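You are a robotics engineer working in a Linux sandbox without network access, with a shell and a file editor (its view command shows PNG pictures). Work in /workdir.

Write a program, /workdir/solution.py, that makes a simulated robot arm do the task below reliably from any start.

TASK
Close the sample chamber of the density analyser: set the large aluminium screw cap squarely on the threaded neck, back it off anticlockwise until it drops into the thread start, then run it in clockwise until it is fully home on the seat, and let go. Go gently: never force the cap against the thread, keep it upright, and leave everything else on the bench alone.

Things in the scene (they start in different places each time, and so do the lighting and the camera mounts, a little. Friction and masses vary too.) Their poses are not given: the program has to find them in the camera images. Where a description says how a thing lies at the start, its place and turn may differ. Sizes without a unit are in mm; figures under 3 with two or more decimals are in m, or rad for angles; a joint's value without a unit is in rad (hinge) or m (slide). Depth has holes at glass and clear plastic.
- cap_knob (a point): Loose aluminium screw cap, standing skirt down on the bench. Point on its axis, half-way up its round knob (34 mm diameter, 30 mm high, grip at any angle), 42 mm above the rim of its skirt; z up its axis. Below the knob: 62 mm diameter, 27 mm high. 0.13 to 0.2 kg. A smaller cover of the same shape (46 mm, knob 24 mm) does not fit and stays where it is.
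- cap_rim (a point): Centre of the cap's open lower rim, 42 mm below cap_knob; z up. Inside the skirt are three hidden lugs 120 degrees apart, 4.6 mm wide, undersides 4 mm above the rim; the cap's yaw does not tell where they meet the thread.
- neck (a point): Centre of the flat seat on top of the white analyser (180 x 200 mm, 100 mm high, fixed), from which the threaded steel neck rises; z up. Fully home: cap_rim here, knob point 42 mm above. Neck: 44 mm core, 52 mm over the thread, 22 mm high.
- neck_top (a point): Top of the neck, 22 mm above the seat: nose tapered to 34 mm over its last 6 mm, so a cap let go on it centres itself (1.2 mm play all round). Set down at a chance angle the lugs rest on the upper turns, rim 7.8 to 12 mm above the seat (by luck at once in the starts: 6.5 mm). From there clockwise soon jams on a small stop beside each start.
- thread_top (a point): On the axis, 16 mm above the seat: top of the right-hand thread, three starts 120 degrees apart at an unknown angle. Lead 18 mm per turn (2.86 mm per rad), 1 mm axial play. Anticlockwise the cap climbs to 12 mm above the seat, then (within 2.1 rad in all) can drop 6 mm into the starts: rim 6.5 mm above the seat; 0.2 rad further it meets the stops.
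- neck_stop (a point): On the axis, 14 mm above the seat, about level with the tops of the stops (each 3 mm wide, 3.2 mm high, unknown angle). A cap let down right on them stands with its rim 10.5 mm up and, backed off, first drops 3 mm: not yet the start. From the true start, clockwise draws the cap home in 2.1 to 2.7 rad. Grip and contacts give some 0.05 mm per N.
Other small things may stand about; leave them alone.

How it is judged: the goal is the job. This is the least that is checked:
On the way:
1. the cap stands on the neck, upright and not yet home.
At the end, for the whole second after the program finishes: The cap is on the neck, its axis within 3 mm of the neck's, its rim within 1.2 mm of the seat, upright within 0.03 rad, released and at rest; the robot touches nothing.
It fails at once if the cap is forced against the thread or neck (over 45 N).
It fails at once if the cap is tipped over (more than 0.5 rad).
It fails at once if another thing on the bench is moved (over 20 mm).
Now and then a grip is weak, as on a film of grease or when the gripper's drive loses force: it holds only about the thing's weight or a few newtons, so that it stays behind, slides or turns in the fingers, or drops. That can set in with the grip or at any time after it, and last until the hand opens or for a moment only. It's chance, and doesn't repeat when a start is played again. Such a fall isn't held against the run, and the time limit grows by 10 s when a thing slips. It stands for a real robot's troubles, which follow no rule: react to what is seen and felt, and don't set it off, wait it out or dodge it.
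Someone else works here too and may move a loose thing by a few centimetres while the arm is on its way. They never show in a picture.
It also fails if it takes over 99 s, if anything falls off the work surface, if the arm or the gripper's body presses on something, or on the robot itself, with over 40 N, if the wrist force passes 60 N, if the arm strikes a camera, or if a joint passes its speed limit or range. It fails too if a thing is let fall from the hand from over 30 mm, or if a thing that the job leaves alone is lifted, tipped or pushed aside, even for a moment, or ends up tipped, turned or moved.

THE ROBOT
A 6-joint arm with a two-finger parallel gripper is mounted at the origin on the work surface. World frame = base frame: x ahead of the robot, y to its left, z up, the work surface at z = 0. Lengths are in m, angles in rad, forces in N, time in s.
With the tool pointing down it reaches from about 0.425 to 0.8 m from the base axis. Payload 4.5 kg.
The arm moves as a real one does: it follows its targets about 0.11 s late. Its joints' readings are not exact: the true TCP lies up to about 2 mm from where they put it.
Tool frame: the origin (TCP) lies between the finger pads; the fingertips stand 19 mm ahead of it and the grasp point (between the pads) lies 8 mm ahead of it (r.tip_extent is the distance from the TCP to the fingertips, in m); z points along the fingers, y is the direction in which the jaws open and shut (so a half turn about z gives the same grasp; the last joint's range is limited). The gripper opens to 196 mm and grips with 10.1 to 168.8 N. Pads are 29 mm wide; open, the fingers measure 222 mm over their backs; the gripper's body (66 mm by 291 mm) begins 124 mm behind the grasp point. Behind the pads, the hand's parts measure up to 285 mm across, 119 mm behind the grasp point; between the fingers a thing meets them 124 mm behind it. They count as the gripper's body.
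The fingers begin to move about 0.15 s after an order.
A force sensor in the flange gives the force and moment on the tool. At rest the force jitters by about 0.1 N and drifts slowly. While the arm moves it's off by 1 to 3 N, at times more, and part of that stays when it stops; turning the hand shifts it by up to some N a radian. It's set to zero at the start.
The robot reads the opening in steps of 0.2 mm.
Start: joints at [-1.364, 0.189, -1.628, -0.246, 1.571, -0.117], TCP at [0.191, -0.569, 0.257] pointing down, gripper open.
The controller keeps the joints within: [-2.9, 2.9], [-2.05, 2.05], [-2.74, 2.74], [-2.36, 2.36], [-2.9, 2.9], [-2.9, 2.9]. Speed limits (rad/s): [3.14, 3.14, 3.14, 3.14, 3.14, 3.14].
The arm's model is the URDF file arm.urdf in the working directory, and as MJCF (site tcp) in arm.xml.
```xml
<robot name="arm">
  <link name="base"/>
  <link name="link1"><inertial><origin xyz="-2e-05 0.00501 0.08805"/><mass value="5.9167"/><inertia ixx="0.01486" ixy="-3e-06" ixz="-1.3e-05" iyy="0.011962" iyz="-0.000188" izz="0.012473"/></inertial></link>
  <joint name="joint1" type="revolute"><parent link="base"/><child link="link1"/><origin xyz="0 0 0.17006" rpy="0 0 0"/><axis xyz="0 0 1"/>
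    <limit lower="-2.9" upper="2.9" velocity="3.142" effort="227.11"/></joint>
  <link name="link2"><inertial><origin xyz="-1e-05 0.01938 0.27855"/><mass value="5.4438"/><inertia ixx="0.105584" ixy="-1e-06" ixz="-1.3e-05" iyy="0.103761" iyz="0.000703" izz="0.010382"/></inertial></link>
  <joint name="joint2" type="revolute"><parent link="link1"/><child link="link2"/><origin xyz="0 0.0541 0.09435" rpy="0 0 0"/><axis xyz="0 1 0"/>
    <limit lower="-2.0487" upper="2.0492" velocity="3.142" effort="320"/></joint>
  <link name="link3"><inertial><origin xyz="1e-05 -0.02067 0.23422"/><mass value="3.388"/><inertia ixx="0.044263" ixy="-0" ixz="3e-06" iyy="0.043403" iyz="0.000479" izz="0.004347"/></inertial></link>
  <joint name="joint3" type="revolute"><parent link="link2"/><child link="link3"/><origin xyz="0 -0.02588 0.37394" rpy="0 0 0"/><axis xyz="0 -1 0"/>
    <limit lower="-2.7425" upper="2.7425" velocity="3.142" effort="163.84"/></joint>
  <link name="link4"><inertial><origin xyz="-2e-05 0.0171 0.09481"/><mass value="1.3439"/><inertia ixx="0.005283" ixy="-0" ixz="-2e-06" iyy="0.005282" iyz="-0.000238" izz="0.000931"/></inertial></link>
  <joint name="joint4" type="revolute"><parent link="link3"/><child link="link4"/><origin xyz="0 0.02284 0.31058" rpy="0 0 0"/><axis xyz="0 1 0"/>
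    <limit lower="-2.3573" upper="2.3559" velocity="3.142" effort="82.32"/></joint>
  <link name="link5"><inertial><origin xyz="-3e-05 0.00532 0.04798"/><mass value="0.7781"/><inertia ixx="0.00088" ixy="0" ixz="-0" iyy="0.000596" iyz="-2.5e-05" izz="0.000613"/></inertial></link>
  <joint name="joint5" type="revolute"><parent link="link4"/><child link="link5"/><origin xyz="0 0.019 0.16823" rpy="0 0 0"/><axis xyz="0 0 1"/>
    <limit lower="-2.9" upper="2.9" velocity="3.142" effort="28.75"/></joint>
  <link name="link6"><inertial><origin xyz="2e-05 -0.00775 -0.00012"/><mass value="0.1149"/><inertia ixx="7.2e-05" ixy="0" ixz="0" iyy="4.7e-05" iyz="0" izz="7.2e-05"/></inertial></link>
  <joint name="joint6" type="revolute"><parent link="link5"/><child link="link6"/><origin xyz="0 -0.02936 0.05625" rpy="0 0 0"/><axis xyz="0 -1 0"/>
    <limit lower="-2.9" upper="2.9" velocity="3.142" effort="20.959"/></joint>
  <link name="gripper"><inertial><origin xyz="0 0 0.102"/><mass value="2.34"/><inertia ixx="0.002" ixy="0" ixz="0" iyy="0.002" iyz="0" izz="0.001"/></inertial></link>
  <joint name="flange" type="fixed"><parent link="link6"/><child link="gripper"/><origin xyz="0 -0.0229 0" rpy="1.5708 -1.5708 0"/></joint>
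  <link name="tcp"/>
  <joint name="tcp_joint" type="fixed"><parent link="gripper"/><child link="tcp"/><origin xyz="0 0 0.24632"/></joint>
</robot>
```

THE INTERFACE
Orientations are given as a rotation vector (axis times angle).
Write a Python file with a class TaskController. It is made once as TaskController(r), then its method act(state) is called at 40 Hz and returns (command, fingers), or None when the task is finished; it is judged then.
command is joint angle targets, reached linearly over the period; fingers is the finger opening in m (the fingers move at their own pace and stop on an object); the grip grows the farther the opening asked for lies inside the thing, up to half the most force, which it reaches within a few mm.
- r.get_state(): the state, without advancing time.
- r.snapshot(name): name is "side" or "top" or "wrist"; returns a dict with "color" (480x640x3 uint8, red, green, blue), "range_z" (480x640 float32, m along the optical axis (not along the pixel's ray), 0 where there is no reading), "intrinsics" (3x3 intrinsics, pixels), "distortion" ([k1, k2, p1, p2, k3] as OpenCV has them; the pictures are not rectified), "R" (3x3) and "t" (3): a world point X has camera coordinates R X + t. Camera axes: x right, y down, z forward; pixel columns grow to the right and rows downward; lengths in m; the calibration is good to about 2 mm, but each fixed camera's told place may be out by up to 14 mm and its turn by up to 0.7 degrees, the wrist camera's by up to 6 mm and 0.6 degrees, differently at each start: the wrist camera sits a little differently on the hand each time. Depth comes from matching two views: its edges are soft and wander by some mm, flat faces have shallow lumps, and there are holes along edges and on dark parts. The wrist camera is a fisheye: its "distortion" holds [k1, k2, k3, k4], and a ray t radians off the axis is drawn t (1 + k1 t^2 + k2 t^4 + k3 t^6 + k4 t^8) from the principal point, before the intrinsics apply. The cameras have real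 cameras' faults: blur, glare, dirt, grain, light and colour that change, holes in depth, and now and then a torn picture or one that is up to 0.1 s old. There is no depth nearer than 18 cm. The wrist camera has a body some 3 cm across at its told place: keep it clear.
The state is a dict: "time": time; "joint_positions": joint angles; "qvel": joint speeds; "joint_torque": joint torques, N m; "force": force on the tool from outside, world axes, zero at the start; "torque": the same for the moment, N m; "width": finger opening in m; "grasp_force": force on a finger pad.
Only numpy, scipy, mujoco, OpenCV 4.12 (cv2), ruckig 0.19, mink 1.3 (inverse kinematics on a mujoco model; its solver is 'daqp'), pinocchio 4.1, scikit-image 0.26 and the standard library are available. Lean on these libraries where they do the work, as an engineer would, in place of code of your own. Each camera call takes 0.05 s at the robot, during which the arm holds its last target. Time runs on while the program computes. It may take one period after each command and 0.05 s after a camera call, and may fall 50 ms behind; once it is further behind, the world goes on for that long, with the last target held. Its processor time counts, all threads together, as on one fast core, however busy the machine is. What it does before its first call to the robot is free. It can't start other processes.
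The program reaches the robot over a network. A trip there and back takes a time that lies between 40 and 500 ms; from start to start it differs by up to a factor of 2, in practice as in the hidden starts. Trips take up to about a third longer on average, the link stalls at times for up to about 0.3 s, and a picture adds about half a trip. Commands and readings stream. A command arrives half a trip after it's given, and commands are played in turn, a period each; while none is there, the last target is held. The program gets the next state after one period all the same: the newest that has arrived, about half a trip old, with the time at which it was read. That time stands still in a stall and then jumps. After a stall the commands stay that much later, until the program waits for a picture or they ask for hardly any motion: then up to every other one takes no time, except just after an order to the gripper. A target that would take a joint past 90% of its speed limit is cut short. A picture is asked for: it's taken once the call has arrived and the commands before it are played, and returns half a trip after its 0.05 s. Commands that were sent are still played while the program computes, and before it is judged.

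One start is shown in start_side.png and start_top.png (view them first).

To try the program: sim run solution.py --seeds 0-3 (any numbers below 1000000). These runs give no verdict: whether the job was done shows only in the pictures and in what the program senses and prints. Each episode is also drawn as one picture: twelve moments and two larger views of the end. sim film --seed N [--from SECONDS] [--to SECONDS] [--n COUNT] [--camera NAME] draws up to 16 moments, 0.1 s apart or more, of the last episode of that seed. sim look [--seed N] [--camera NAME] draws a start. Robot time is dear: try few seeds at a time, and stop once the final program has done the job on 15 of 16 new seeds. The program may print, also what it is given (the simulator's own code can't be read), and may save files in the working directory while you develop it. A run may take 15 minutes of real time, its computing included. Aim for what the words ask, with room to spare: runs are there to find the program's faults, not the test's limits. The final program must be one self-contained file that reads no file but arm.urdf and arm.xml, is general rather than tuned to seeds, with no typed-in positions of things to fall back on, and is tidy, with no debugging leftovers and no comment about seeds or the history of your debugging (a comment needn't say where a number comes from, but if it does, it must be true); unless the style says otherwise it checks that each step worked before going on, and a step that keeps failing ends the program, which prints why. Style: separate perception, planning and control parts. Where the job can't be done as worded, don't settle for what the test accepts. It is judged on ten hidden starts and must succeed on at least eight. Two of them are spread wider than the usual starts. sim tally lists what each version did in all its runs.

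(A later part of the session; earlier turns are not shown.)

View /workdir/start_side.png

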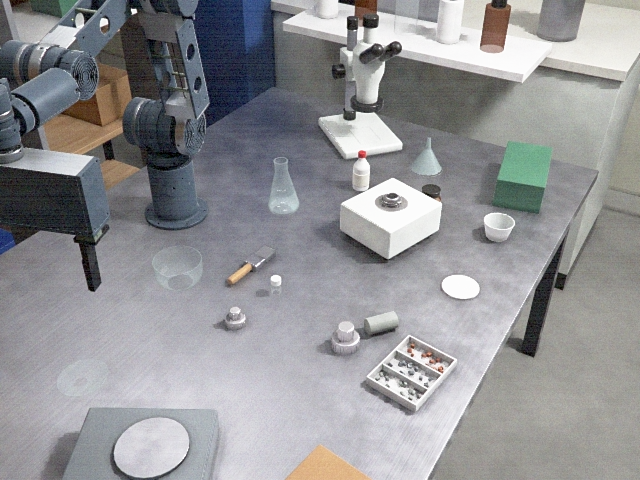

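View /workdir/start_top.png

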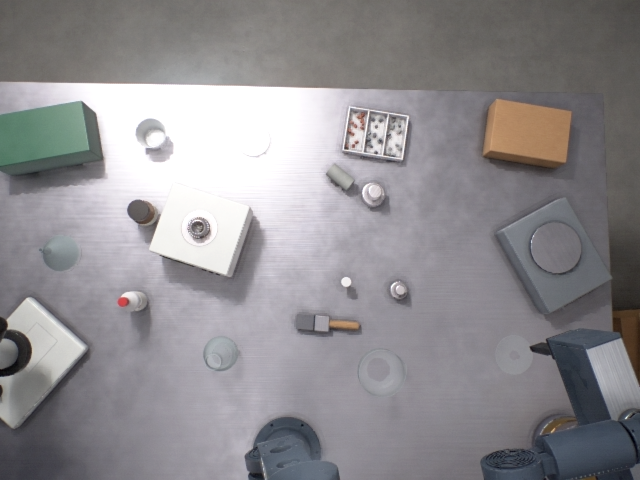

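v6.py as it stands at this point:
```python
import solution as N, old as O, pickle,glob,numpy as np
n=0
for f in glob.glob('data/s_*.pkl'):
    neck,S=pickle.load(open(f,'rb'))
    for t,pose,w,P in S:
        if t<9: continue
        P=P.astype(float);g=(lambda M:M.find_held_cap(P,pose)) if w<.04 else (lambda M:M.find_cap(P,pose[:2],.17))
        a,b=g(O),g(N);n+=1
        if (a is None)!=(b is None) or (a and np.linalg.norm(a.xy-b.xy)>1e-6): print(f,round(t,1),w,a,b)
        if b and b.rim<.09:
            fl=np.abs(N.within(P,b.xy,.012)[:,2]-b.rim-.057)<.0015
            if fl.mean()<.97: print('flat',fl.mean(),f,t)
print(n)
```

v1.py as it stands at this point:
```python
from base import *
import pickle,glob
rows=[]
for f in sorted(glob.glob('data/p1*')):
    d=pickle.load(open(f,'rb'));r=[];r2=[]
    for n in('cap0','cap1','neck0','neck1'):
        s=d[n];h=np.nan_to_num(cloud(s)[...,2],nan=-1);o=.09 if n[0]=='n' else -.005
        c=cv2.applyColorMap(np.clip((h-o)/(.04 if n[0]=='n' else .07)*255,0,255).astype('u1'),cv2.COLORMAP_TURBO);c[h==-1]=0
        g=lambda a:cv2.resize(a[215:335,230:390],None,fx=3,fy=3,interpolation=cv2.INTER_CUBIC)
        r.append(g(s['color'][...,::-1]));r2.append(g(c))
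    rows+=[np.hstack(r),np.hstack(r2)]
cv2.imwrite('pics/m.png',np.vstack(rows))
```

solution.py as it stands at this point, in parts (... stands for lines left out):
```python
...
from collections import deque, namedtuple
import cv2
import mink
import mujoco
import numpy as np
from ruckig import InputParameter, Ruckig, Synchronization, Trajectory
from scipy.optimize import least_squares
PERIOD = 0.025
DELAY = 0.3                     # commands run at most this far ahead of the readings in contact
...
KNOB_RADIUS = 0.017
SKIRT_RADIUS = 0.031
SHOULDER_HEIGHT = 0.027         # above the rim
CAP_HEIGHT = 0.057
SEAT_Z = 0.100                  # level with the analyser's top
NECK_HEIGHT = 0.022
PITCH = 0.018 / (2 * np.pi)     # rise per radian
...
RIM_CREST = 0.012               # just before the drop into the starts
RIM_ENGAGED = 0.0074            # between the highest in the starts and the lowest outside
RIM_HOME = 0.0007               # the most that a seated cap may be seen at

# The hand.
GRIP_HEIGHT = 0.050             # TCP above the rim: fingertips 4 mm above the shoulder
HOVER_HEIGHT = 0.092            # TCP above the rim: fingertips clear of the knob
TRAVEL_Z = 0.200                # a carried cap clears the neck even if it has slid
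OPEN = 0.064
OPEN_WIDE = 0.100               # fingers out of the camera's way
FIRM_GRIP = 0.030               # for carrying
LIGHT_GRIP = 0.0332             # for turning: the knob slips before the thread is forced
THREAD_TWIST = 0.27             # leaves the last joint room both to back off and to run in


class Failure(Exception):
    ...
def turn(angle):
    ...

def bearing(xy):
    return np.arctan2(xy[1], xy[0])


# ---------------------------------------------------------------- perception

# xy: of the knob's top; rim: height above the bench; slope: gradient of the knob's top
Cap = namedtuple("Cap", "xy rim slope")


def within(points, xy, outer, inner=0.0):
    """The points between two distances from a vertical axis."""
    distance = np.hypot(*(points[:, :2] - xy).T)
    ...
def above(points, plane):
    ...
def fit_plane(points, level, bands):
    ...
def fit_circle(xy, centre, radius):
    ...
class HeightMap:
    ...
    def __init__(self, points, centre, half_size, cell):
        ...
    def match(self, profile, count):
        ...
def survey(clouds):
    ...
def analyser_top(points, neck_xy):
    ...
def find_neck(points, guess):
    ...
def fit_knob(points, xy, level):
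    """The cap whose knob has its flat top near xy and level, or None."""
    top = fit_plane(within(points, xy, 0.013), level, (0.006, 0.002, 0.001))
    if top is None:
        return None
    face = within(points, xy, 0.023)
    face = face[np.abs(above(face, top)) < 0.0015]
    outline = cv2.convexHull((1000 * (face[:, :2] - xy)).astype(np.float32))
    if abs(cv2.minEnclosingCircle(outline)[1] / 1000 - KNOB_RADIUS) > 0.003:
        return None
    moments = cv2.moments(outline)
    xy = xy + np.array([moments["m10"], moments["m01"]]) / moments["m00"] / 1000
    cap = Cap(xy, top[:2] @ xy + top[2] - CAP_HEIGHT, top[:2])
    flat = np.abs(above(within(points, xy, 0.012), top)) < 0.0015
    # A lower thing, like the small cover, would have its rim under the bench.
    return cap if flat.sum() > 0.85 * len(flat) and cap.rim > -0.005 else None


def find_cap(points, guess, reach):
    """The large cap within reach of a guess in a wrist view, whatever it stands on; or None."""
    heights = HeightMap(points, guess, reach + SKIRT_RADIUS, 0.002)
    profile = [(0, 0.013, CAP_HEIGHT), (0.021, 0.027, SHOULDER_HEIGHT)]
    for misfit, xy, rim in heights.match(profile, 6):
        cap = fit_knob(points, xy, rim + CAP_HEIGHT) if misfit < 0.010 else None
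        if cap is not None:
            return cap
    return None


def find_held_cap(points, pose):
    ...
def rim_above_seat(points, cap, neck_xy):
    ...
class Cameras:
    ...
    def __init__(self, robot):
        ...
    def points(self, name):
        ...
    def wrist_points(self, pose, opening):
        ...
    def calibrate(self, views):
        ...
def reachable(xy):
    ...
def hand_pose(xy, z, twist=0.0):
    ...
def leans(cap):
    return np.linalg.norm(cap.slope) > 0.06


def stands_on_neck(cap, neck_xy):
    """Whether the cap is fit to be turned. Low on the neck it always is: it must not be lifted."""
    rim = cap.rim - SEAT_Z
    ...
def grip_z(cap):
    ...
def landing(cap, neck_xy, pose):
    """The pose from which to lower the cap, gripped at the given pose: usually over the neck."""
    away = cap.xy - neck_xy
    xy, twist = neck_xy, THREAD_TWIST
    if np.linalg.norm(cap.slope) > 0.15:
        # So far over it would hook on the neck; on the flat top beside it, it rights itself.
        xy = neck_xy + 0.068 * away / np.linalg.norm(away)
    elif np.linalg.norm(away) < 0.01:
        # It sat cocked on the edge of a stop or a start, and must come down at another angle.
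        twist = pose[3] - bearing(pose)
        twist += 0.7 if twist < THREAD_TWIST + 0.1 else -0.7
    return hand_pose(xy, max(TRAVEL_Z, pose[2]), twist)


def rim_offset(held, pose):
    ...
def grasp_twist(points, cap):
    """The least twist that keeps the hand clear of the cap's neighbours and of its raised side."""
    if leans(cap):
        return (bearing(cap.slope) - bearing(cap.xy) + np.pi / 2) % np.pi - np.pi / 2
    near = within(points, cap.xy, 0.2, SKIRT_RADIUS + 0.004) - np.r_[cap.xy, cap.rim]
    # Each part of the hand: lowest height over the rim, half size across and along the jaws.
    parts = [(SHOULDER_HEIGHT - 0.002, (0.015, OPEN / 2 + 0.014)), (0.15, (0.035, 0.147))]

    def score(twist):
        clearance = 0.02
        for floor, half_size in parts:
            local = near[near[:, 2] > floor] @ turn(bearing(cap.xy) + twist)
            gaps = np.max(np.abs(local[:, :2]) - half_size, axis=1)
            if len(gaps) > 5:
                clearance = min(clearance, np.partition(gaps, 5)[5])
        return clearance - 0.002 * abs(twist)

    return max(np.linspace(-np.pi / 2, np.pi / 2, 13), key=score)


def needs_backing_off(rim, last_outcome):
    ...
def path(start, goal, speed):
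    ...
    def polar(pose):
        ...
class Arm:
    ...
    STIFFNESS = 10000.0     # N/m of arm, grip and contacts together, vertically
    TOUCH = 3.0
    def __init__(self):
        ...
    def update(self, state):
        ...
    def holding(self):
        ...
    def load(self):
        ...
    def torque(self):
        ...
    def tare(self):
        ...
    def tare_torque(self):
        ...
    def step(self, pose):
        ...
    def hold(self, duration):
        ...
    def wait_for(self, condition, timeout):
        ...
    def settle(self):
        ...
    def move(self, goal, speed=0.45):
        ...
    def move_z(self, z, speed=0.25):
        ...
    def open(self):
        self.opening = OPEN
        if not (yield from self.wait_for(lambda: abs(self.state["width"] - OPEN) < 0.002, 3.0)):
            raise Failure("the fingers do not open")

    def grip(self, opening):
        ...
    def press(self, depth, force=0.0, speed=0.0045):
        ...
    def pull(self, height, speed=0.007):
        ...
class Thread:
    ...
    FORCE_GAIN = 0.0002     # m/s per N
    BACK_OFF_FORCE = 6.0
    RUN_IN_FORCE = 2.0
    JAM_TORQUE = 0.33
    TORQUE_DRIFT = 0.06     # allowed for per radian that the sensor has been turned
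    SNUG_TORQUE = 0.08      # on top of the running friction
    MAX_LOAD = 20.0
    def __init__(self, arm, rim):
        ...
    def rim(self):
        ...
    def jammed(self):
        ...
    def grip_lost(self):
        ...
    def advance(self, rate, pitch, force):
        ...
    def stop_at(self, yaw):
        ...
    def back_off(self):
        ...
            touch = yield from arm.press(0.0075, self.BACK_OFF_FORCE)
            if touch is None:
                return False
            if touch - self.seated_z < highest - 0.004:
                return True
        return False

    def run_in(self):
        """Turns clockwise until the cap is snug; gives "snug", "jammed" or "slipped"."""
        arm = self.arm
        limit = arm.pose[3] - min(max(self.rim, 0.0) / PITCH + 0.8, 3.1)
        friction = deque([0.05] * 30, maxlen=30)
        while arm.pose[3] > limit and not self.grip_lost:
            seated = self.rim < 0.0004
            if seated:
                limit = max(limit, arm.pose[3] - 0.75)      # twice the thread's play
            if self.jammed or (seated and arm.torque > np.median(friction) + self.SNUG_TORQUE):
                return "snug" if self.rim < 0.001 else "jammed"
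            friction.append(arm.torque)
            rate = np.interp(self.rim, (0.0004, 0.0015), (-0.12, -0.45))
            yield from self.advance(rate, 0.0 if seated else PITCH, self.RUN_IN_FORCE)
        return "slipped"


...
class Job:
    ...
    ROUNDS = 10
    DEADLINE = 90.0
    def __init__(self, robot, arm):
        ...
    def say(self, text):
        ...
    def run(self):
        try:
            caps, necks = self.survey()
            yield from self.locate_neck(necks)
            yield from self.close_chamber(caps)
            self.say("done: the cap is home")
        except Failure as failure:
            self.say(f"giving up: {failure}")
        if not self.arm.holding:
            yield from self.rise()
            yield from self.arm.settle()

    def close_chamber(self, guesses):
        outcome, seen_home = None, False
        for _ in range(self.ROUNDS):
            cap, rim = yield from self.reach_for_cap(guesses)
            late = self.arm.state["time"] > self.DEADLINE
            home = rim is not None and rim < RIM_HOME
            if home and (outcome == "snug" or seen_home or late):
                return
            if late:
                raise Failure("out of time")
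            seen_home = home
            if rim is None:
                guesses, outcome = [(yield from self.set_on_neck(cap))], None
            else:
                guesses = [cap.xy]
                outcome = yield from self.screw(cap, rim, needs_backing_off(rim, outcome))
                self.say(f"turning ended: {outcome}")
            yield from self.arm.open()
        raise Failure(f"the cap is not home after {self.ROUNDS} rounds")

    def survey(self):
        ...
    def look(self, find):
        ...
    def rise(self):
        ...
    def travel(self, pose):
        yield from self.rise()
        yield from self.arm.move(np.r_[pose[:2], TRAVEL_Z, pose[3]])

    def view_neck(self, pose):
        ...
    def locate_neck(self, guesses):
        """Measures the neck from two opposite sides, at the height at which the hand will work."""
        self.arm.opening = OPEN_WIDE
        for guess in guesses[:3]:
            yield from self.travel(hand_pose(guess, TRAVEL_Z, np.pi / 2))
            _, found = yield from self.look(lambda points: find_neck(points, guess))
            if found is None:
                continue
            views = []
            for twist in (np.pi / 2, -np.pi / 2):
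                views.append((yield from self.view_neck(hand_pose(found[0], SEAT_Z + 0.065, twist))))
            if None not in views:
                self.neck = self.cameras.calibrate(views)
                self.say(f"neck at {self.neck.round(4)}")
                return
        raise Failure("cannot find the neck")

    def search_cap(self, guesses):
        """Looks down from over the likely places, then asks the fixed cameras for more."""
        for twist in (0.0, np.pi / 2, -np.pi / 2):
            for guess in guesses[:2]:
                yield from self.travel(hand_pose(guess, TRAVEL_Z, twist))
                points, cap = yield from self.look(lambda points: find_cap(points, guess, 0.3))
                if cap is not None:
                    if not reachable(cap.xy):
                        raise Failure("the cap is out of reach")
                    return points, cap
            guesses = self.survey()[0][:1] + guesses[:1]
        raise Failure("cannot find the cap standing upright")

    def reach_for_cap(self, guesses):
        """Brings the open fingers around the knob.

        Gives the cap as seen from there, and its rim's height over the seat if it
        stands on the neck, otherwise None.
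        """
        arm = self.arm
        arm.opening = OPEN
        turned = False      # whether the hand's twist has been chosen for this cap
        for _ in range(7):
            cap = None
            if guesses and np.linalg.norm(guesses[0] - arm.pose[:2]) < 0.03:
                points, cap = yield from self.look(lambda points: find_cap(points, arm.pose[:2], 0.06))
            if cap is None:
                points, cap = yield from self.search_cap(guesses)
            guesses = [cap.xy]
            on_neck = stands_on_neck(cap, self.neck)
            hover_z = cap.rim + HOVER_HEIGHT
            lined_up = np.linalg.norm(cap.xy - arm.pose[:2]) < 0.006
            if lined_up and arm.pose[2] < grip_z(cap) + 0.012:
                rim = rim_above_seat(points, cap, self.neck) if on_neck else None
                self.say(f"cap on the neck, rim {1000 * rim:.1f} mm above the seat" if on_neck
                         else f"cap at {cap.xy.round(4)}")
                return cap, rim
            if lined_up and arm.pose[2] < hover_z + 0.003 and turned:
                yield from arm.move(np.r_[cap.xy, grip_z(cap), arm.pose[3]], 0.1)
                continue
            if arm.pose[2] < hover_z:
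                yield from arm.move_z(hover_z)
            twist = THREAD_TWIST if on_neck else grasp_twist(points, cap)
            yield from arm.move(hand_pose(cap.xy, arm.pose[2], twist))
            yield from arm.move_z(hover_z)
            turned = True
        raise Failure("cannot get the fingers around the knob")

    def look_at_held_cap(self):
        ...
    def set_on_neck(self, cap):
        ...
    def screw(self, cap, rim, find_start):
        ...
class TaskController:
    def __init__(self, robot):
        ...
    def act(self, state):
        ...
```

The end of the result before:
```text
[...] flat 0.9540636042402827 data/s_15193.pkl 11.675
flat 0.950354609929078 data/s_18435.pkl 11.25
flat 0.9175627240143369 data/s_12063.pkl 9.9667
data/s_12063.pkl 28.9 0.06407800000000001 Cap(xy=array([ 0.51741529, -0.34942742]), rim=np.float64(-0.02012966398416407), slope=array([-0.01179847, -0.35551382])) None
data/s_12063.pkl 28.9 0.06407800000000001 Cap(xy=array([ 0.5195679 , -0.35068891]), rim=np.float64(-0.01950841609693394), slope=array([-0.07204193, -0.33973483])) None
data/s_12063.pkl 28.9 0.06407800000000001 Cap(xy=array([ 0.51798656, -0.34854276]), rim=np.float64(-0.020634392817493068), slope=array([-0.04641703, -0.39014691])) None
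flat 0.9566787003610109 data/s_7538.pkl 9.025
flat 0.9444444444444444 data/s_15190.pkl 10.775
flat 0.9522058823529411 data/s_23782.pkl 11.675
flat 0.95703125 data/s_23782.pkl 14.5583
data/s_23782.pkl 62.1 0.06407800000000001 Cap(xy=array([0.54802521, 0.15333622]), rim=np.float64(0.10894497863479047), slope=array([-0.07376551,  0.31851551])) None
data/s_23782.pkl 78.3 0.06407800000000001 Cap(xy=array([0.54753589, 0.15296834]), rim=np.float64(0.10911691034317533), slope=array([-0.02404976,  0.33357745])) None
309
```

```bash
cd /workdir; python3 - <<'E'
s=open('solution.py').read()
def R(a,b):
    global s
    assert s.count(a)==1,a
    s=s.replace(a,b)
R("within(points, xy, 0.012), top)","within(points, xy, 0.010), top)")
R("0.85 * len(flat)","0.8 * len(flat)")
R('''    return np.linalg.norm(cap.slope) > 0.06
''','''    return np.linalg.norm(cap.slope) > 0.06


def leans_far(cap):
    return np.linalg.norm(cap.slope) > 0.15
''')
R("    if np.linalg.norm(cap.slope) > 0.15:\n","    if leans_far(cap):\n")
R("    if leans(cap):\n        return (bearing","    if leans_far(cap):\n        return (bearing")
R('''    def run_in(self):
        """Turns clockwise until the cap is snug; gives "snug", "jammed" or "slipped"."""''','''    def run_in(self):
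        """Turns clockwise until the cap is snug; gives "snug", "jammed" or "slipped"."""''')
R("# xy: of the knob's top;","# xy: of the knob's top;")
open('solution.py','w').write(s)
E
python3 v6.py | grep -v ^flat | cut -c1-260
cat solution.py devtail.py > dev_e.py; cat >> dev_e.py <<'E'
_reach=Job.reach_for_cap
def reach(self,g,n=[0]):
    cap,rim=yield from _reach(self,g);n[0]+=1
    if n[0] in(2,4): print('TEST lift');rim=None
    return cap,rim
Job.reach_for_cap=reach
_run=Thread.run_in
def run_in(self,n=[0]):
    n[0]+=1
    if n[0]==1:
        for _ in range(100): yield from self.advance(-.45,PITCH,2)
        return 'TEST part way'
    return (yield from _run(self))
Thread.run_in=run_in
E
sim run dev_e.py --seeds 22
```

```text
data/s_15195.pkl 11.2 0.06407800000000001 Cap(xy=array([ 0.68243681, -0.14493902]), rim=np.float64(-0.019349761047439906), slope=array([ 0.10949944, -0.11370114])) Cap(xy=array([ 0.47142575, -0.23197948]), rim=np.float64(0.00021168921610530134), slope=array([0
data/s_15195.pkl 11.2 0.06407800000000001 Cap(xy=array([ 0.68258217, -0.14495199]), rim=np.float64(-0.01954763963195493), slope=array([ 0.14865211, -0.13861528])) None
data/s_23776.pkl 13.5 0.06407800000000001 Cap(xy=array([ 0.68883433, -0.14708665]), rim=np.float64(-0.01868730040208518), slope=array([ 0.02373221, -0.03879782])) Cap(xy=array([ 0.58336371, -0.30172374]), rim=np.float64(4.707241125094519e-05), slope=array([ 0.
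data/s_12063.pkl 28.9 0.06407800000000001 Cap(xy=array([ 0.51741529, -0.34942742]), rim=np.float64(-0.02012966398416407), slope=array([-0.01179847, -0.35551382])) None
data/s_12063.pkl 28.9 0.06407800000000001 Cap(xy=array([ 0.5195679 , -0.35068891]), rim=np.float64(-0.01950841609693394), slope=array([-0.07204193, -0.33973483])) None
data/s_12063.pkl 28.9 0.06407800000000001 Cap(xy=array([ 0.51798656, -0.34854276]), rim=np.float64(-0.020634392817493068), slope=array([-0.04641703, -0.39014691])) None
309
seed 22: ran (70.24 s, 0.41 s of it while the program computed)
  peaks (forces smoothed over 0.04 s; joint_speed as a share of its limit): {'wrist_N': 17.45, 'joint_speed': 0.7}
  printed:
      8.9 s  neck at [0.6153 0.1299]
     16.3 s  cap at [ 0.4037 -0.3795]
     30.9 s  cap on the neck, rim 8.1 mm above the seat
    TEST lift
     43.8 s  cap on the neck, rim 10.2 mm above the seat
     52.0 s  backed off: rim 6.5 mm above the seat
     54.5 s  turning ended: TEST part way
     55.4 s  cap on the neck, rim 3.4 mm above the seat
    TEST lift
     57.3 s  the cap has not come up cleanly: putting it back
     58.3 s  cap on the neck, rim 3.4 mm above the seat
     66.8 s  turning ended: snug
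     67.8 s  cap on the neck, rim 0.2 mm above the seat
     67.8 s  done: the cap is home
    log 11677
seed 22 drawn, picture: /workdir/pics/film_32_22.png
1 run
```

```bash
cd /workdir; cat > v7.py <<'E'
from solution import *
import pickle,glob
for f in glob.glob('data/s_*.pkl'):
    neck,S=pickle.load(open(f,'rb'))
    V=[(t,p,w,P.astype(float)) for t,p,w,P in S if .06<w<.07 and np.linalg.norm(p[:2]-neck)>.15]
    xy=next((p[:2] for t,p,w,P in V if p[2]<.06),None);o=[]
    for t,p,w,P in V[:4]:
        if p[2]>.19:
            m=HeightMap(P,p[:2],.2,.002).match([(0,.013,.057),(.021,.027,.027)],6)
            o.append([(i,round(a*1e3,1),fit_knob(P,b,c+.057) is not None) for i,(a,b,c) in enumerate(m) if np.linalg.norm(b-xy)<.015 or fit_knob(P,b,c+.057)])
    print(f,o)
E
python3 v7.py; python3 -m pyflakes solution.py 2>&1 | head; awk 'length>110' solution.py
```

```text
data/s_7535.pkl [[(0, 0.8, True)]]
data/s_15192.pkl [[(0, 3.6, True)]]
data/s_7525.pkl [[(0, 7.2, True)]]
data/s_10880.pkl [[(1, 6.5, True)], [(1, 5.1, True)]]
data/s_15195.pkl [[(3, 7.7, True)], [(3, 11.4, True)], [(3, 9.8, True)], [(1, 5.9, True)]]
data/s_23776.pkl [[(0, 1.1, True)]]
data/s_23783.pkl [[(1, 7.6, True)]]
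data/s_2549.pkl [[(0, 2.5, True)]]
data/s_2554.pkl [[(1, 5.7, True)]]
data/s_2547.pkl [[(0, 3.9, True)]]
data/s_7536.pkl [[(0, 1.7, True)]]
data/s_18432.pkl [[(0, 2.6, True)]]
data/s_23779.pkl [[(1, 5.3, True)]]
data/s_7522.pkl [[(0, 8.7, True)]]
data/s_15193.pkl [[(0, 1.5, True)]]
data/s_18435.pkl [[(0, 1.2, True)]]
data/s_12063.pkl [[(1, 5.6, True)], [(3, 11.6, True)]]
data/s_7538.pkl [[(0, 2.5, True)]]
data/s_11677.pkl [[(0, 4.4, True)]]
data/s_15190.pkl [[(0, 2.7, True)]]
data/s_23782.pkl [[(0, 2.9, True)], []]
```

```bash
cd /workdir; python3 - <<'E'
s=open('solution.py').read()
def R(a,b):
    global s
    assert s.count(a)==1,a
    s=s.replace(a,b)
R("OPEN_WIDE = 0.100 ","OPEN_WIDE = 0.140 ")
R("heights.match(profile, 6)","heights.match(profile, 10)")
R("if misfit < 0.010 else","if misfit < 0.013 else")
R('''            for guess in guesses[:2]:
                yield from self.travel(hand_pose(guess, TRAVEL_Z, twist))
''','''            for guess in guesses[:2]:
                yield from self.travel(hand_pose(guess, TRAVEL_Z, twist))
''')
R('''        for twist in (0.0, np.pi / 2, -np.pi / 2):
''','''        yield from self.rise()
        self.arm.opening = OPEN_WIDE
        for twist in (0.0, np.pi / 2, -np.pi / 2):
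''')
R('''                    return points, cap
''','''                    yield from self.arm.open()
                    return points, cap
''')
R("        arm.opening = OPEN\n        turned","        turned")
R("raise Failure(\"the fingers do not open\")","raise Failure(\"the fingers do not reach their opening\")")
open('solution.py','w').write(s)
E
python3 v6.py | grep -v ^flat | cut -c1-330 | grep -v "rim=np.float64(-0.0[12]"; sim run solution.py --seeds 100-107
```

```text
data/s_12063.pkl 23.8 0.06407800000000001 None Cap(xy=array([ 0.51844092, -0.36837751]), rim=np.float64(0.004142808891810283), slope=array([-0.10074314, -0.32403898]))
data/s_12063.pkl 23.8 0.06407800000000001 None Cap(xy=array([ 0.51548676, -0.36737958]), rim=np.float64(0.003972915255228103), slope=array([-0.03354382, -0.37363662]))
323
seed 100: ran (48.93 s, 0.24 s of it while the program computed)
  peaks (forces smoothed over 0.04 s; joint_speed as a share of its limit): {'wrist_N': 10.83, 'joint_speed': 0.7}
  printed:
      8.7 s  neck at [0.4498 0.2038]
     16.8 s  cap at [ 0.5027 -0.2736]
     30.7 s  cap on the neck, rim 12.1 mm above the seat
     36.2 s  backed off: rim 6.4 mm above the seat
     45.5 s  turning ended: snug
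     46.5 s  cap on the neck, rim 0.1 mm above the seat
     46.5 s  done: the cap is home
seed 101: ran (45.68 s, 0.43 s of it while the program computed)
  peaks (forces smoothed over 0.04 s; joint_speed as a share of its limit): {'wrist_N': 10.06, 'joint_speed': 0.7}
  printed:
      8.1 s  neck at [ 0.5667 -0.0026]
     15.2 s  cap at [ 0.5633 -0.2541]
     27.3 s  cap on the neck, rim 11.0 mm above the seat
     33.7 s  backed off: rim 6.5 mm above the seat
     42.4 s  turning ended: snug
     43.3 s  cap on the neck, rim 0.2 mm above the seat
     43.3 s  done: the cap is home
seed 102: ran (48.91 s, 0.53 s of it while the program computed)
  peaks (forces smoothed over 0.04 s; joint_speed as a share of its limit): {'wrist_N': 9.9, 'joint_speed': 0.7}; upsets: ['cap was moved 26 mm at 2.3 s']
  printed:
      8.5 s  neck at [0.5588 0.0442]
     15.9 s  cap at [ 0.5701 -0.1821]
     28.7 s  cap on the neck, rim 9.3 mm above the seat
     36.8 s  backed off: rim 6.7 mm above the seat
     45.5 s  turning ended: snug
     46.4 s  cap on the neck, rim 0.3 mm above the seat
     46.4 s  done: the cap is home
seed 103: ran (44.79 s, 0.42 s of it while the program computed)
  peaks (forces smoothed over 0.04 s; joint_speed as a share of its limit): {'wrist_N': 9.24, 'joint_speed': 0.7}; upsets: ['cap was moved 18 mm at 1.7 s']
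  printed:
      8.5 s  neck at [0.5568 0.017 ]
     16.3 s  cap at [ 0.4229 -0.3689]
     30.7 s  cap on the neck, rim 7.1 mm above the seat
     41.3 s  turning ended: snug
     42.3 s  cap on the neck, rim 0.2 mm above the seat
     42.3 s  done: the cap is home
seed 104: ran (53.4 s, 0.42 s of it while the program computed)
  peaks (forces smoothed over 0.04 s; joint_speed as a share of its limit): {'wrist_N': 9.16, 'joint_speed': 0.7}
  printed:
      8.3 s  neck at [0.6145 0.1254]
     15.4 s  cap at [ 0.6721 -0.2365]
     17.1 s  the cap has not come up cleanly: putting it back
     22.3 s  cap at [ 0.6724 -0.2365]
     34.8 s  cap on the neck, rim 10.8 mm above the seat
     41.0 s  backed off: rim 6.5 mm above the seat
     50.1 s  turning ended: snug
     51.0 s  cap on the neck, rim 0.1 mm above the seat
     51.0 s  done: the cap is home
seed 105: ran (51.65 s, 0.38 s of it while the program computed)
  peaks (forces smoothed over 0.04 s; joint_speed as a share of its limit): {'wrist_N': 9.66, 'joint_speed': 0.7}; upsets: ['cap was moved 29 mm at 10.4 s']
  printed:
      8.4 s  neck at [0.5846 0.2029]
     16.1 s  cap at [ 0.5229 -0.2557]
     30.6 s  cap on the neck, rim 9.0 mm above the seat
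     38.5 s  backed off: rim 6.3 mm above the seat
     48.3 s  turning ended: snug
     49.2 s  cap on the neck, rim 0.0 mm above the seat
     49.2 s  done: the cap is home
seed 106: ran (48.76 s, 0.23 s of it while the program computed)
  peaks (forces smoothed over 0.04 s; joint_speed as a share of its limit): {'wrist_N': 9.83, 'joint_speed': 0.7}
  printed:
      8.8 s  neck at [0.6225 0.1196]
     16.3 s  cap at [ 0.5469 -0.2841]
     29.7 s  cap on the neck, rim 11.4 mm above the seat
     35.9 s  backed off: rim 6.4 mm above the seat
     45.4 s  turning ended: snug
     46.3 s  cap on the neck, rim 0.1 mm above the seat
     46.3 s  done: the cap is home
seed 107: ran (44.13 s, 0.25 s of it while the program computed)
  peaks (forces smoothed over 0.04 s; joint_speed as a share of its limit): {'wrist_N': 7.62, 'joint_speed': 0.7}
  printed:
      8.3 s  neck at [0.513 0.132]
     15.9 s  cap at [ 0.5615 -0.3284]
     30.2 s  cap on the neck, rim 6.5 mm above the seat
     40.8 s  turning ended: snug
     41.7 s  cap on the neck, rim 0.1 mm above the seat
     41.7 s  done: the cap is home
seed 100 drawn, picture: /workdir/pics/film_40_100.png
seed 101 drawn, picture: /workdir/pics/film_40_101.png
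seed 102 drawn, picture: /workdir/pics/film_40_102.png
seed 103 drawn, picture: /workdir/pics/film_40_103.png
seed 104 drawn, picture: /workdir/pics/film_40_104.png
seed 105 drawn, picture: /workdir/pics/film_40_105.png
seed 106 drawn, picture: /workdir/pics/film_40_106.png
seed 107 drawn, picture: /workdir/pics/film_40_107.png
8 run
```

```bash
cd /workdir; sim run solution.py --seeds 108-115; sim tally | tail -30
```

```text
seed 108: ran (54.8 s, 0.4 s of it while the program computed)
  peaks (forces smoothed over 0.04 s; joint_speed as a share of its limit): {'wrist_N': 12.98, 'joint_speed': 0.7}; upsets: ['cap was moved 27 mm at 1.8 s']
  printed:
      8.7 s  neck at [0.5034 0.0939]
     16.7 s  cap at [ 0.3971 -0.3362]
     30.6 s  cap on the neck, rim 10.9 mm above the seat
     42.4 s  backed off: rim 6.5 mm above the seat
     51.3 s  turning ended: snug
     52.3 s  cap on the neck, rim 0.2 mm above the seat
     52.3 s  done: the cap is home
seed 109: ran (50.77 s, 0.23 s of it while the program computed)
  peaks (forces smoothed over 0.04 s; joint_speed as a share of its limit): {'wrist_N': 14.14, 'joint_speed': 0.7}
  printed:
      8.7 s  neck at [0.5453 0.0522]
     16.4 s  cap at [ 0.6056 -0.2625]
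     29.8 s  cap on the neck, rim 9.2 mm above the seat
     37.9 s  backed off: rim 6.4 mm above the seat
     47.2 s  turning ended: snug
     48.3 s  cap on the neck, rim 0.1 mm above the seat
     48.3 s  done: the cap is home
seed 110: ran (52.18 s, 0.39 s of it while the program computed)
  peaks (forces smoothed over 0.04 s; joint_speed as a share of its limit): {'wrist_N': 13.36, 'joint_speed': 0.7}
  printed:
      9.0 s  neck at [0.5333 0.0943]
     16.9 s  cap at [ 0.5071 -0.3247]
     31.1 s  cap on the neck, rim 9.4 mm above the seat
     39.2 s  backed off: rim 6.3 mm above the seat
     48.6 s  turning ended: snug
     49.6 s  cap on the neck, rim 0.1 mm above the seat
     49.6 s  done: the cap is home
seed 111: ran (43.57 s, 0.46 s of it while the program computed)
  peaks (forces smoothed over 0.04 s; joint_speed as a share of its limit): {'wrist_N': 6.44, 'joint_speed': 0.7}
  printed:
      9.2 s  neck at [0.4829 0.0676]
     17.0 s  cap at [ 0.4979 -0.1645]
     29.9 s  cap on the neck, rim 6.7 mm above the seat
     40.0 s  turning ended: snug
     41.0 s  cap on the neck, rim 0.4 mm above the seat
     41.0 s  done: the cap is home
seed 112: ran (54.48 s, 0.38 s of it while the program computed)
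  peaks (forces smoothed over 0.04 s; joint_speed as a share of its limit): {'wrist_N': 10.61, 'joint_speed': 0.7}
  printed:
      8.7 s  neck at [0.562  0.0955]
     16.4 s  cap at [ 0.4556 -0.302 ]
     29.9 s  cap on the neck, rim 11.0 mm above the seat
     41.7 s  backed off: rim 6.5 mm above the seat
     50.8 s  turning ended: snug
     52.0 s  cap on the neck, rim 0.2 mm above the seat
     52.0 s  done: the cap is home
seed 113: ran (64.6 s, 0.42 s of it while the program computed)
  peaks (forces smoothed over 0.04 s; joint_speed as a share of its limit): {'wrist_N': 11.05, 'joint_speed': 0.7}
  printed:
      8.6 s  neck at [0.6218 0.1838]
     16.1 s  cap at [ 0.3929 -0.1564]
     29.7 s  cap at [0.6227 0.1883]
     42.7 s  cap on the neck, rim 8.9 mm above the seat
     51.7 s  backed off: rim 6.3 mm above the seat
     61.2 s  turning ended: snug
     62.2 s  cap on the neck, rim -0.1 mm above the seat
     62.2 s  done: the cap is home
seed 114: ran (47.05 s, 0.34 s of it while the program computed)
  peaks (forces smoothed over 0.04 s; joint_speed as a share of its limit): {'wrist_N': 9.15, 'joint_speed': 0.7}
  printed:
      7.9 s  neck at [ 0.5353 -0.0248]
     15.3 s  cap at [ 0.5282 -0.3492]
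     27.8 s  cap on the neck, rim 10.8 mm above the seat
     33.6 s  backed off: rim 6.0 mm above the seat
     43.8 s  turning ended: snug
     44.6 s  cap on the neck, rim -0.1 mm above the seat
     44.6 s  done: the cap is home
seed 115: ran (50.6 s, 0.4 s of it while the program computed)
  peaks (forces smoothed over 0.04 s; joint_speed as a share of its limit): {'wrist_N': 11.71, 'joint_speed': 0.7}
  printed:
      8.3 s  neck at [0.5195 0.0154]
     15.7 s  cap at [ 0.5982 -0.3251]
     29.3 s  cap on the neck, rim 8.3 mm above the seat
     38.0 s  backed off: rim 6.5 mm above the seat
     47.2 s  turning ended: snug
     48.2 s  cap on the neck, rim 0.1 mm above the seat
     48.2 s  done: the cap is home
seed 108 drawn, picture: /workdir/pics/film_48_108.png
seed 109 drawn, picture: /workdir/pics/film_48_109.png
seed 110 drawn, picture: /workdir/pics/film_48_110.png
seed 111 drawn, picture: /workdir/pics/film_48_111.png
seed 112 drawn, picture: /workdir/pics/film_48_112.png
seed 113 drawn, picture: /workdir/pics/film_48_113.png
seed 114 drawn, picture: /workdir/pics/film_48_114.png
seed 115 drawn, picture: /workdir/pics/film_48_115.png
8 run
versions 1-6: 16 runs
version 7, dev.py: 6 runs, on seeds 10-15; peak wrist force 15 N, highest fall 0 mm, largest shift of a thing to be left alone 0 mm
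version 8, dev_b.py: 1 runs, on seeds 17; peak wrist force 8 N, highest fall 0 mm, largest shift of a thing to be left alone 0 mm
version 9, dev_c.py: 1 runs, on seeds 18; peak wrist force 12 N, highest fall 99 mm, largest shift of a thing to be left alone 0 mm
version 10, dev_a.py: 1 runs, on seeds 16; peak wrist force 11 N, highest fall 1 mm, largest shift of a thing to be left alone 0 mm
version 11, dev_d.py: 1 runs, on seeds 19; peak wrist force 5 N, highest fall 17 mm, largest shift of a thing to be left alone 0 mm
version 12, dev_b.py: 1 runs, on seeds 20; peak wrist force 12 N, highest fall 0 mm, largest shift of a thing to be left alone 0 mm
version 13, dev_a.py: 1 runs, on seeds 16; peak wrist force 10 N, highest fall 0 mm, largest shift of a thing to be left alone 0 mm
version 14, dev_d.py: 1 runs, on seeds 19; peak wrist force 13 N, highest fall 17 mm, largest shift of a thing to be left alone 0 mm
version 15, dev_b.py: 1 runs, on seeds 21; peak wrist force 8 N, highest fall 0 mm, largest shift of a thing to be left alone 0 mm
version 16, dev_d.py: 1 runs, on seeds 19; peak wrist force 12 N, highest fall 14 mm, largest shift of a thing to be left alone 0 mm
version 17, dev_e.py: 1 runs, on seeds 22; peak wrist force 17 N, highest fall 0 mm, largest shift of a thing to be left alone 0 mm
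version 18, solution.py as it stands: 16 runs, on seeds 100-115; peak wrist force 14 N, highest fall 0 mm, largest shift of a thing to be left alone 0 mm
```

```bash
cd /workdir; sim film --seed 113 --from 26 --to 44 --n 12 --camera wrist; python3 -c "
import cv2,glob,numpy as np
im=[]
for s in range(100,116):
    a=cv2.imread(glob.glob(f'pics/film_*_{s}.png')[0])[675:,:600][150:290,220:380];a=cv2.resize(a,None,fx=2.3,fy=2.3,interpolation=cv2.INTER_CUBIC);cv2.putText(a,str(s),(5,25),0,.8,(0,255,255),2);im.append(a)
cv2.imwrite('pics/m.png',np.vstack([np.hstack(im[i:i+4]) for i in range(0,16,4)]))"; sim tally | head -12; grep -n -i "seed\|test\|debug" solution.py; mkdir -p dev; mv dev*.py hook_* v?.py probe* exp* part_* base.py old.py plot.py summ.py ?.txt data dev/; ls
```

View /workdir/pics/m.png

View /workdir/pics/film_48_113.png

```text
picture: /workdir/pics/part_3_113.png
versions 1-6: 16 runs
version 7, dev.py: 6 runs, on seeds 10-15; peak wrist force 15 N, highest fall 0 mm, largest shift of a thing to be left alone 0 mm
version 8, dev_b.py: 1 runs, on seeds 17; peak wrist force 8 N, highest fall 0 mm, largest shift of a thing to be left alone 0 mm
version 9, dev_c.py: 1 runs, on seeds 18; peak wrist force 12 N, highest fall 99 mm, largest shift of a thing to be left alone 0 mm
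version 10, dev_a.py: 1 runs, on seeds 16; peak wrist force 11 N, highest fall 1 mm, largest shift of a thing to be left alone 0 mm
version 11, dev_d.py: 1 runs, on seeds 19; peak wrist force 5 N, highest fall 17 mm, largest shift of a thing to be left alone 0 mm
version 12, dev_b.py: 1 runs, on seeds 20; peak wrist force 12 N, highest fall 0 mm, largest shift of a thing to be left alone 0 mm
version 13, dev_a.py: 1 runs, on seeds 16; peak wrist force 10 N, highest fall 0 mm, largest shift of a thing to be left alone 0 mm
version 14, dev_d.py: 1 runs, on seeds 19; peak wrist force 13 N, highest fall 17 mm, largest shift of a thing to be left alone 0 mm
version 15, dev_b.py: 1 runs, on seeds 21; peak wrist force 8 N, highest fall 0 mm, largest shift of a thing to be left alone 0 mm
version 16, dev_d.py: 1 runs, on seeds 19; peak wrist force 12 N, highest fall 14 mm, largest shift of a thing to be left alone 0 mm
version 17, dev_e.py: 1 runs, on seeds 22; peak wrist force 17 N, highest fall 0 mm, largest shift of a thing to be left alone 0 mm
arm.urdf
arm.xml
dev
pics
solution.py
start_side.png
start_top.png
```

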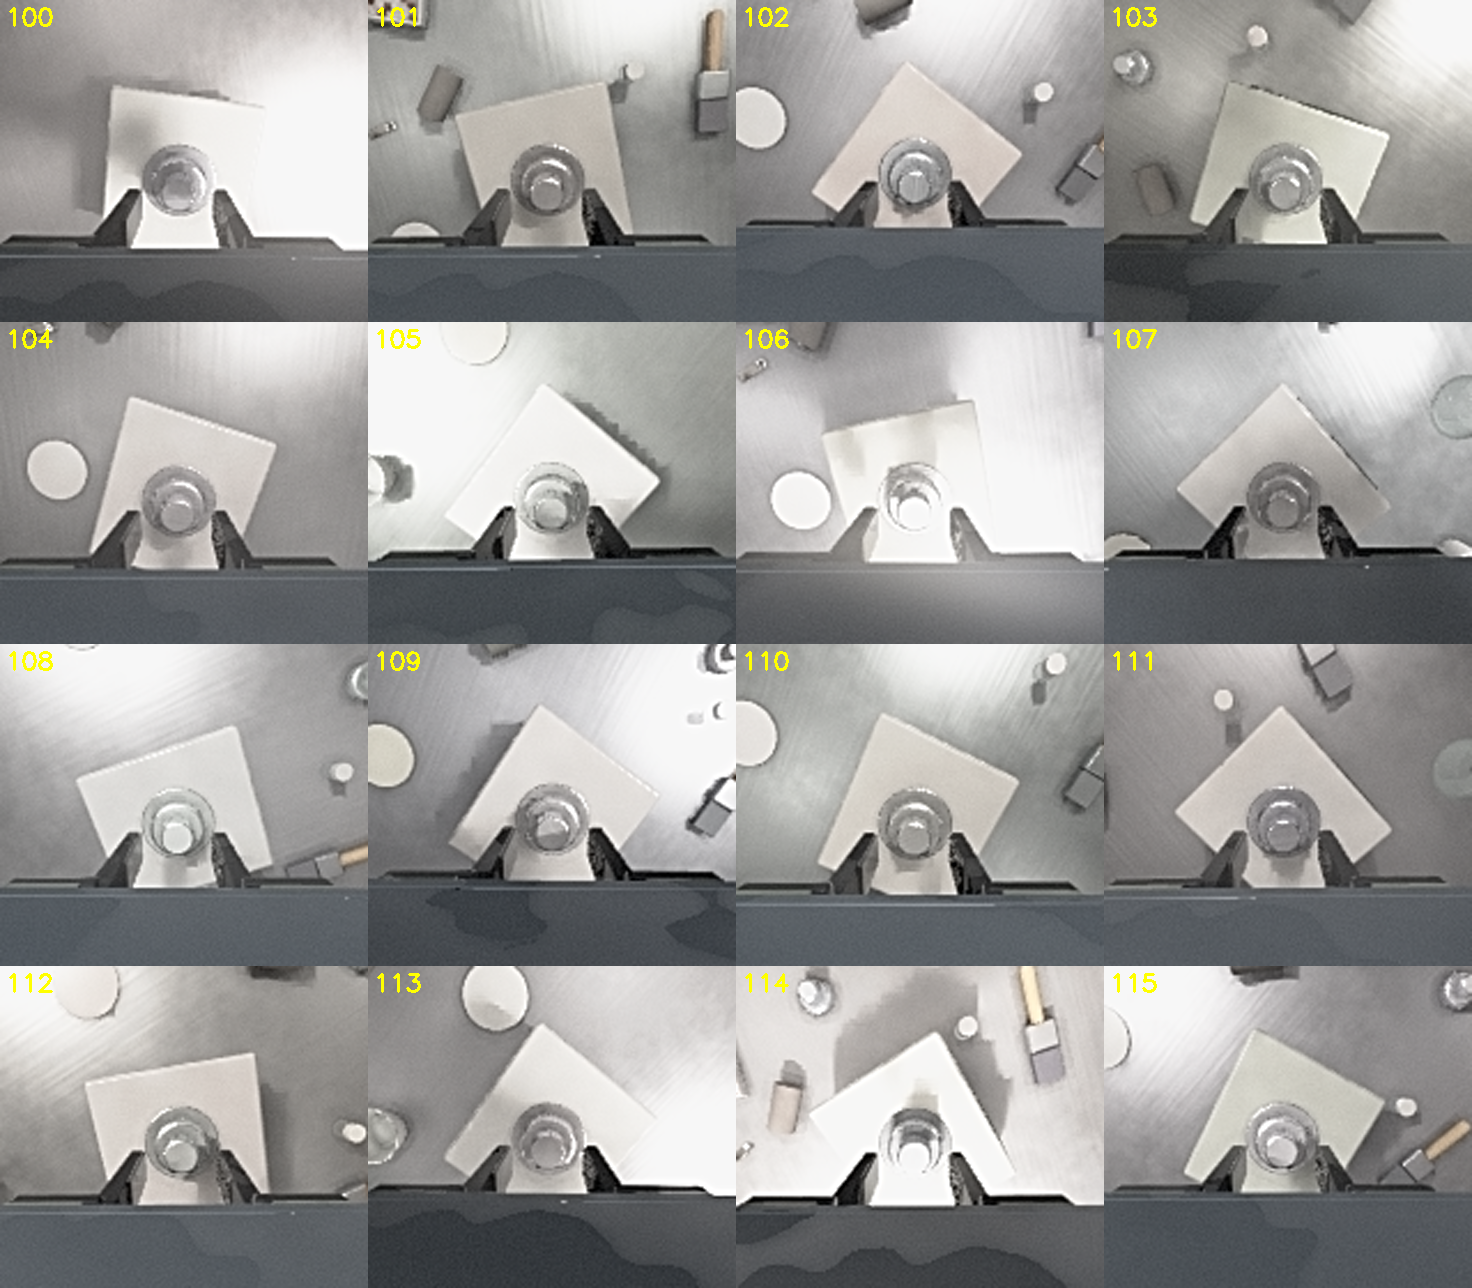

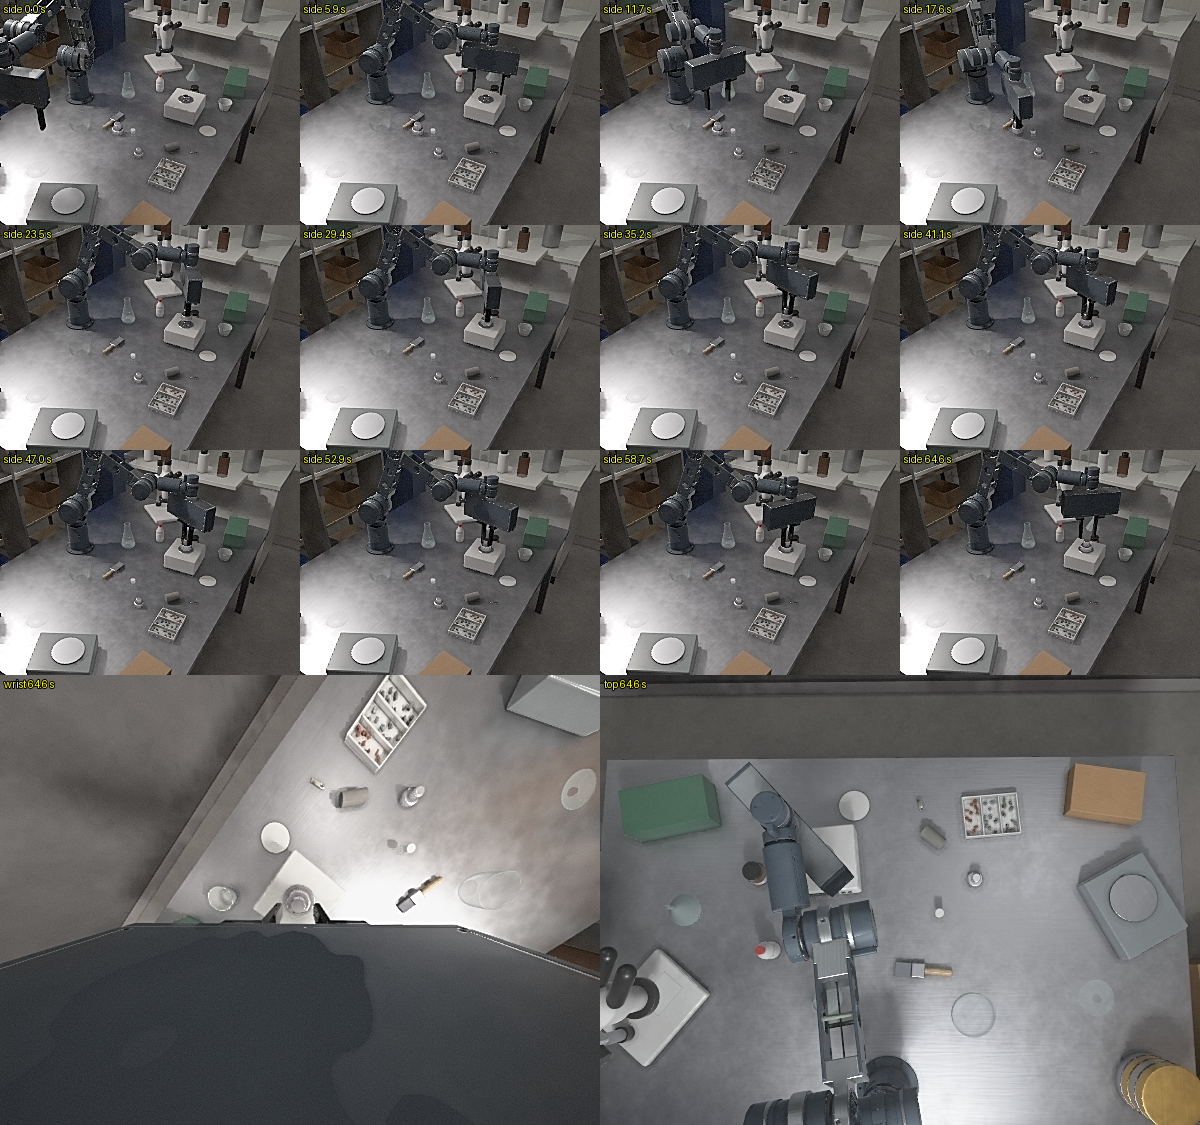

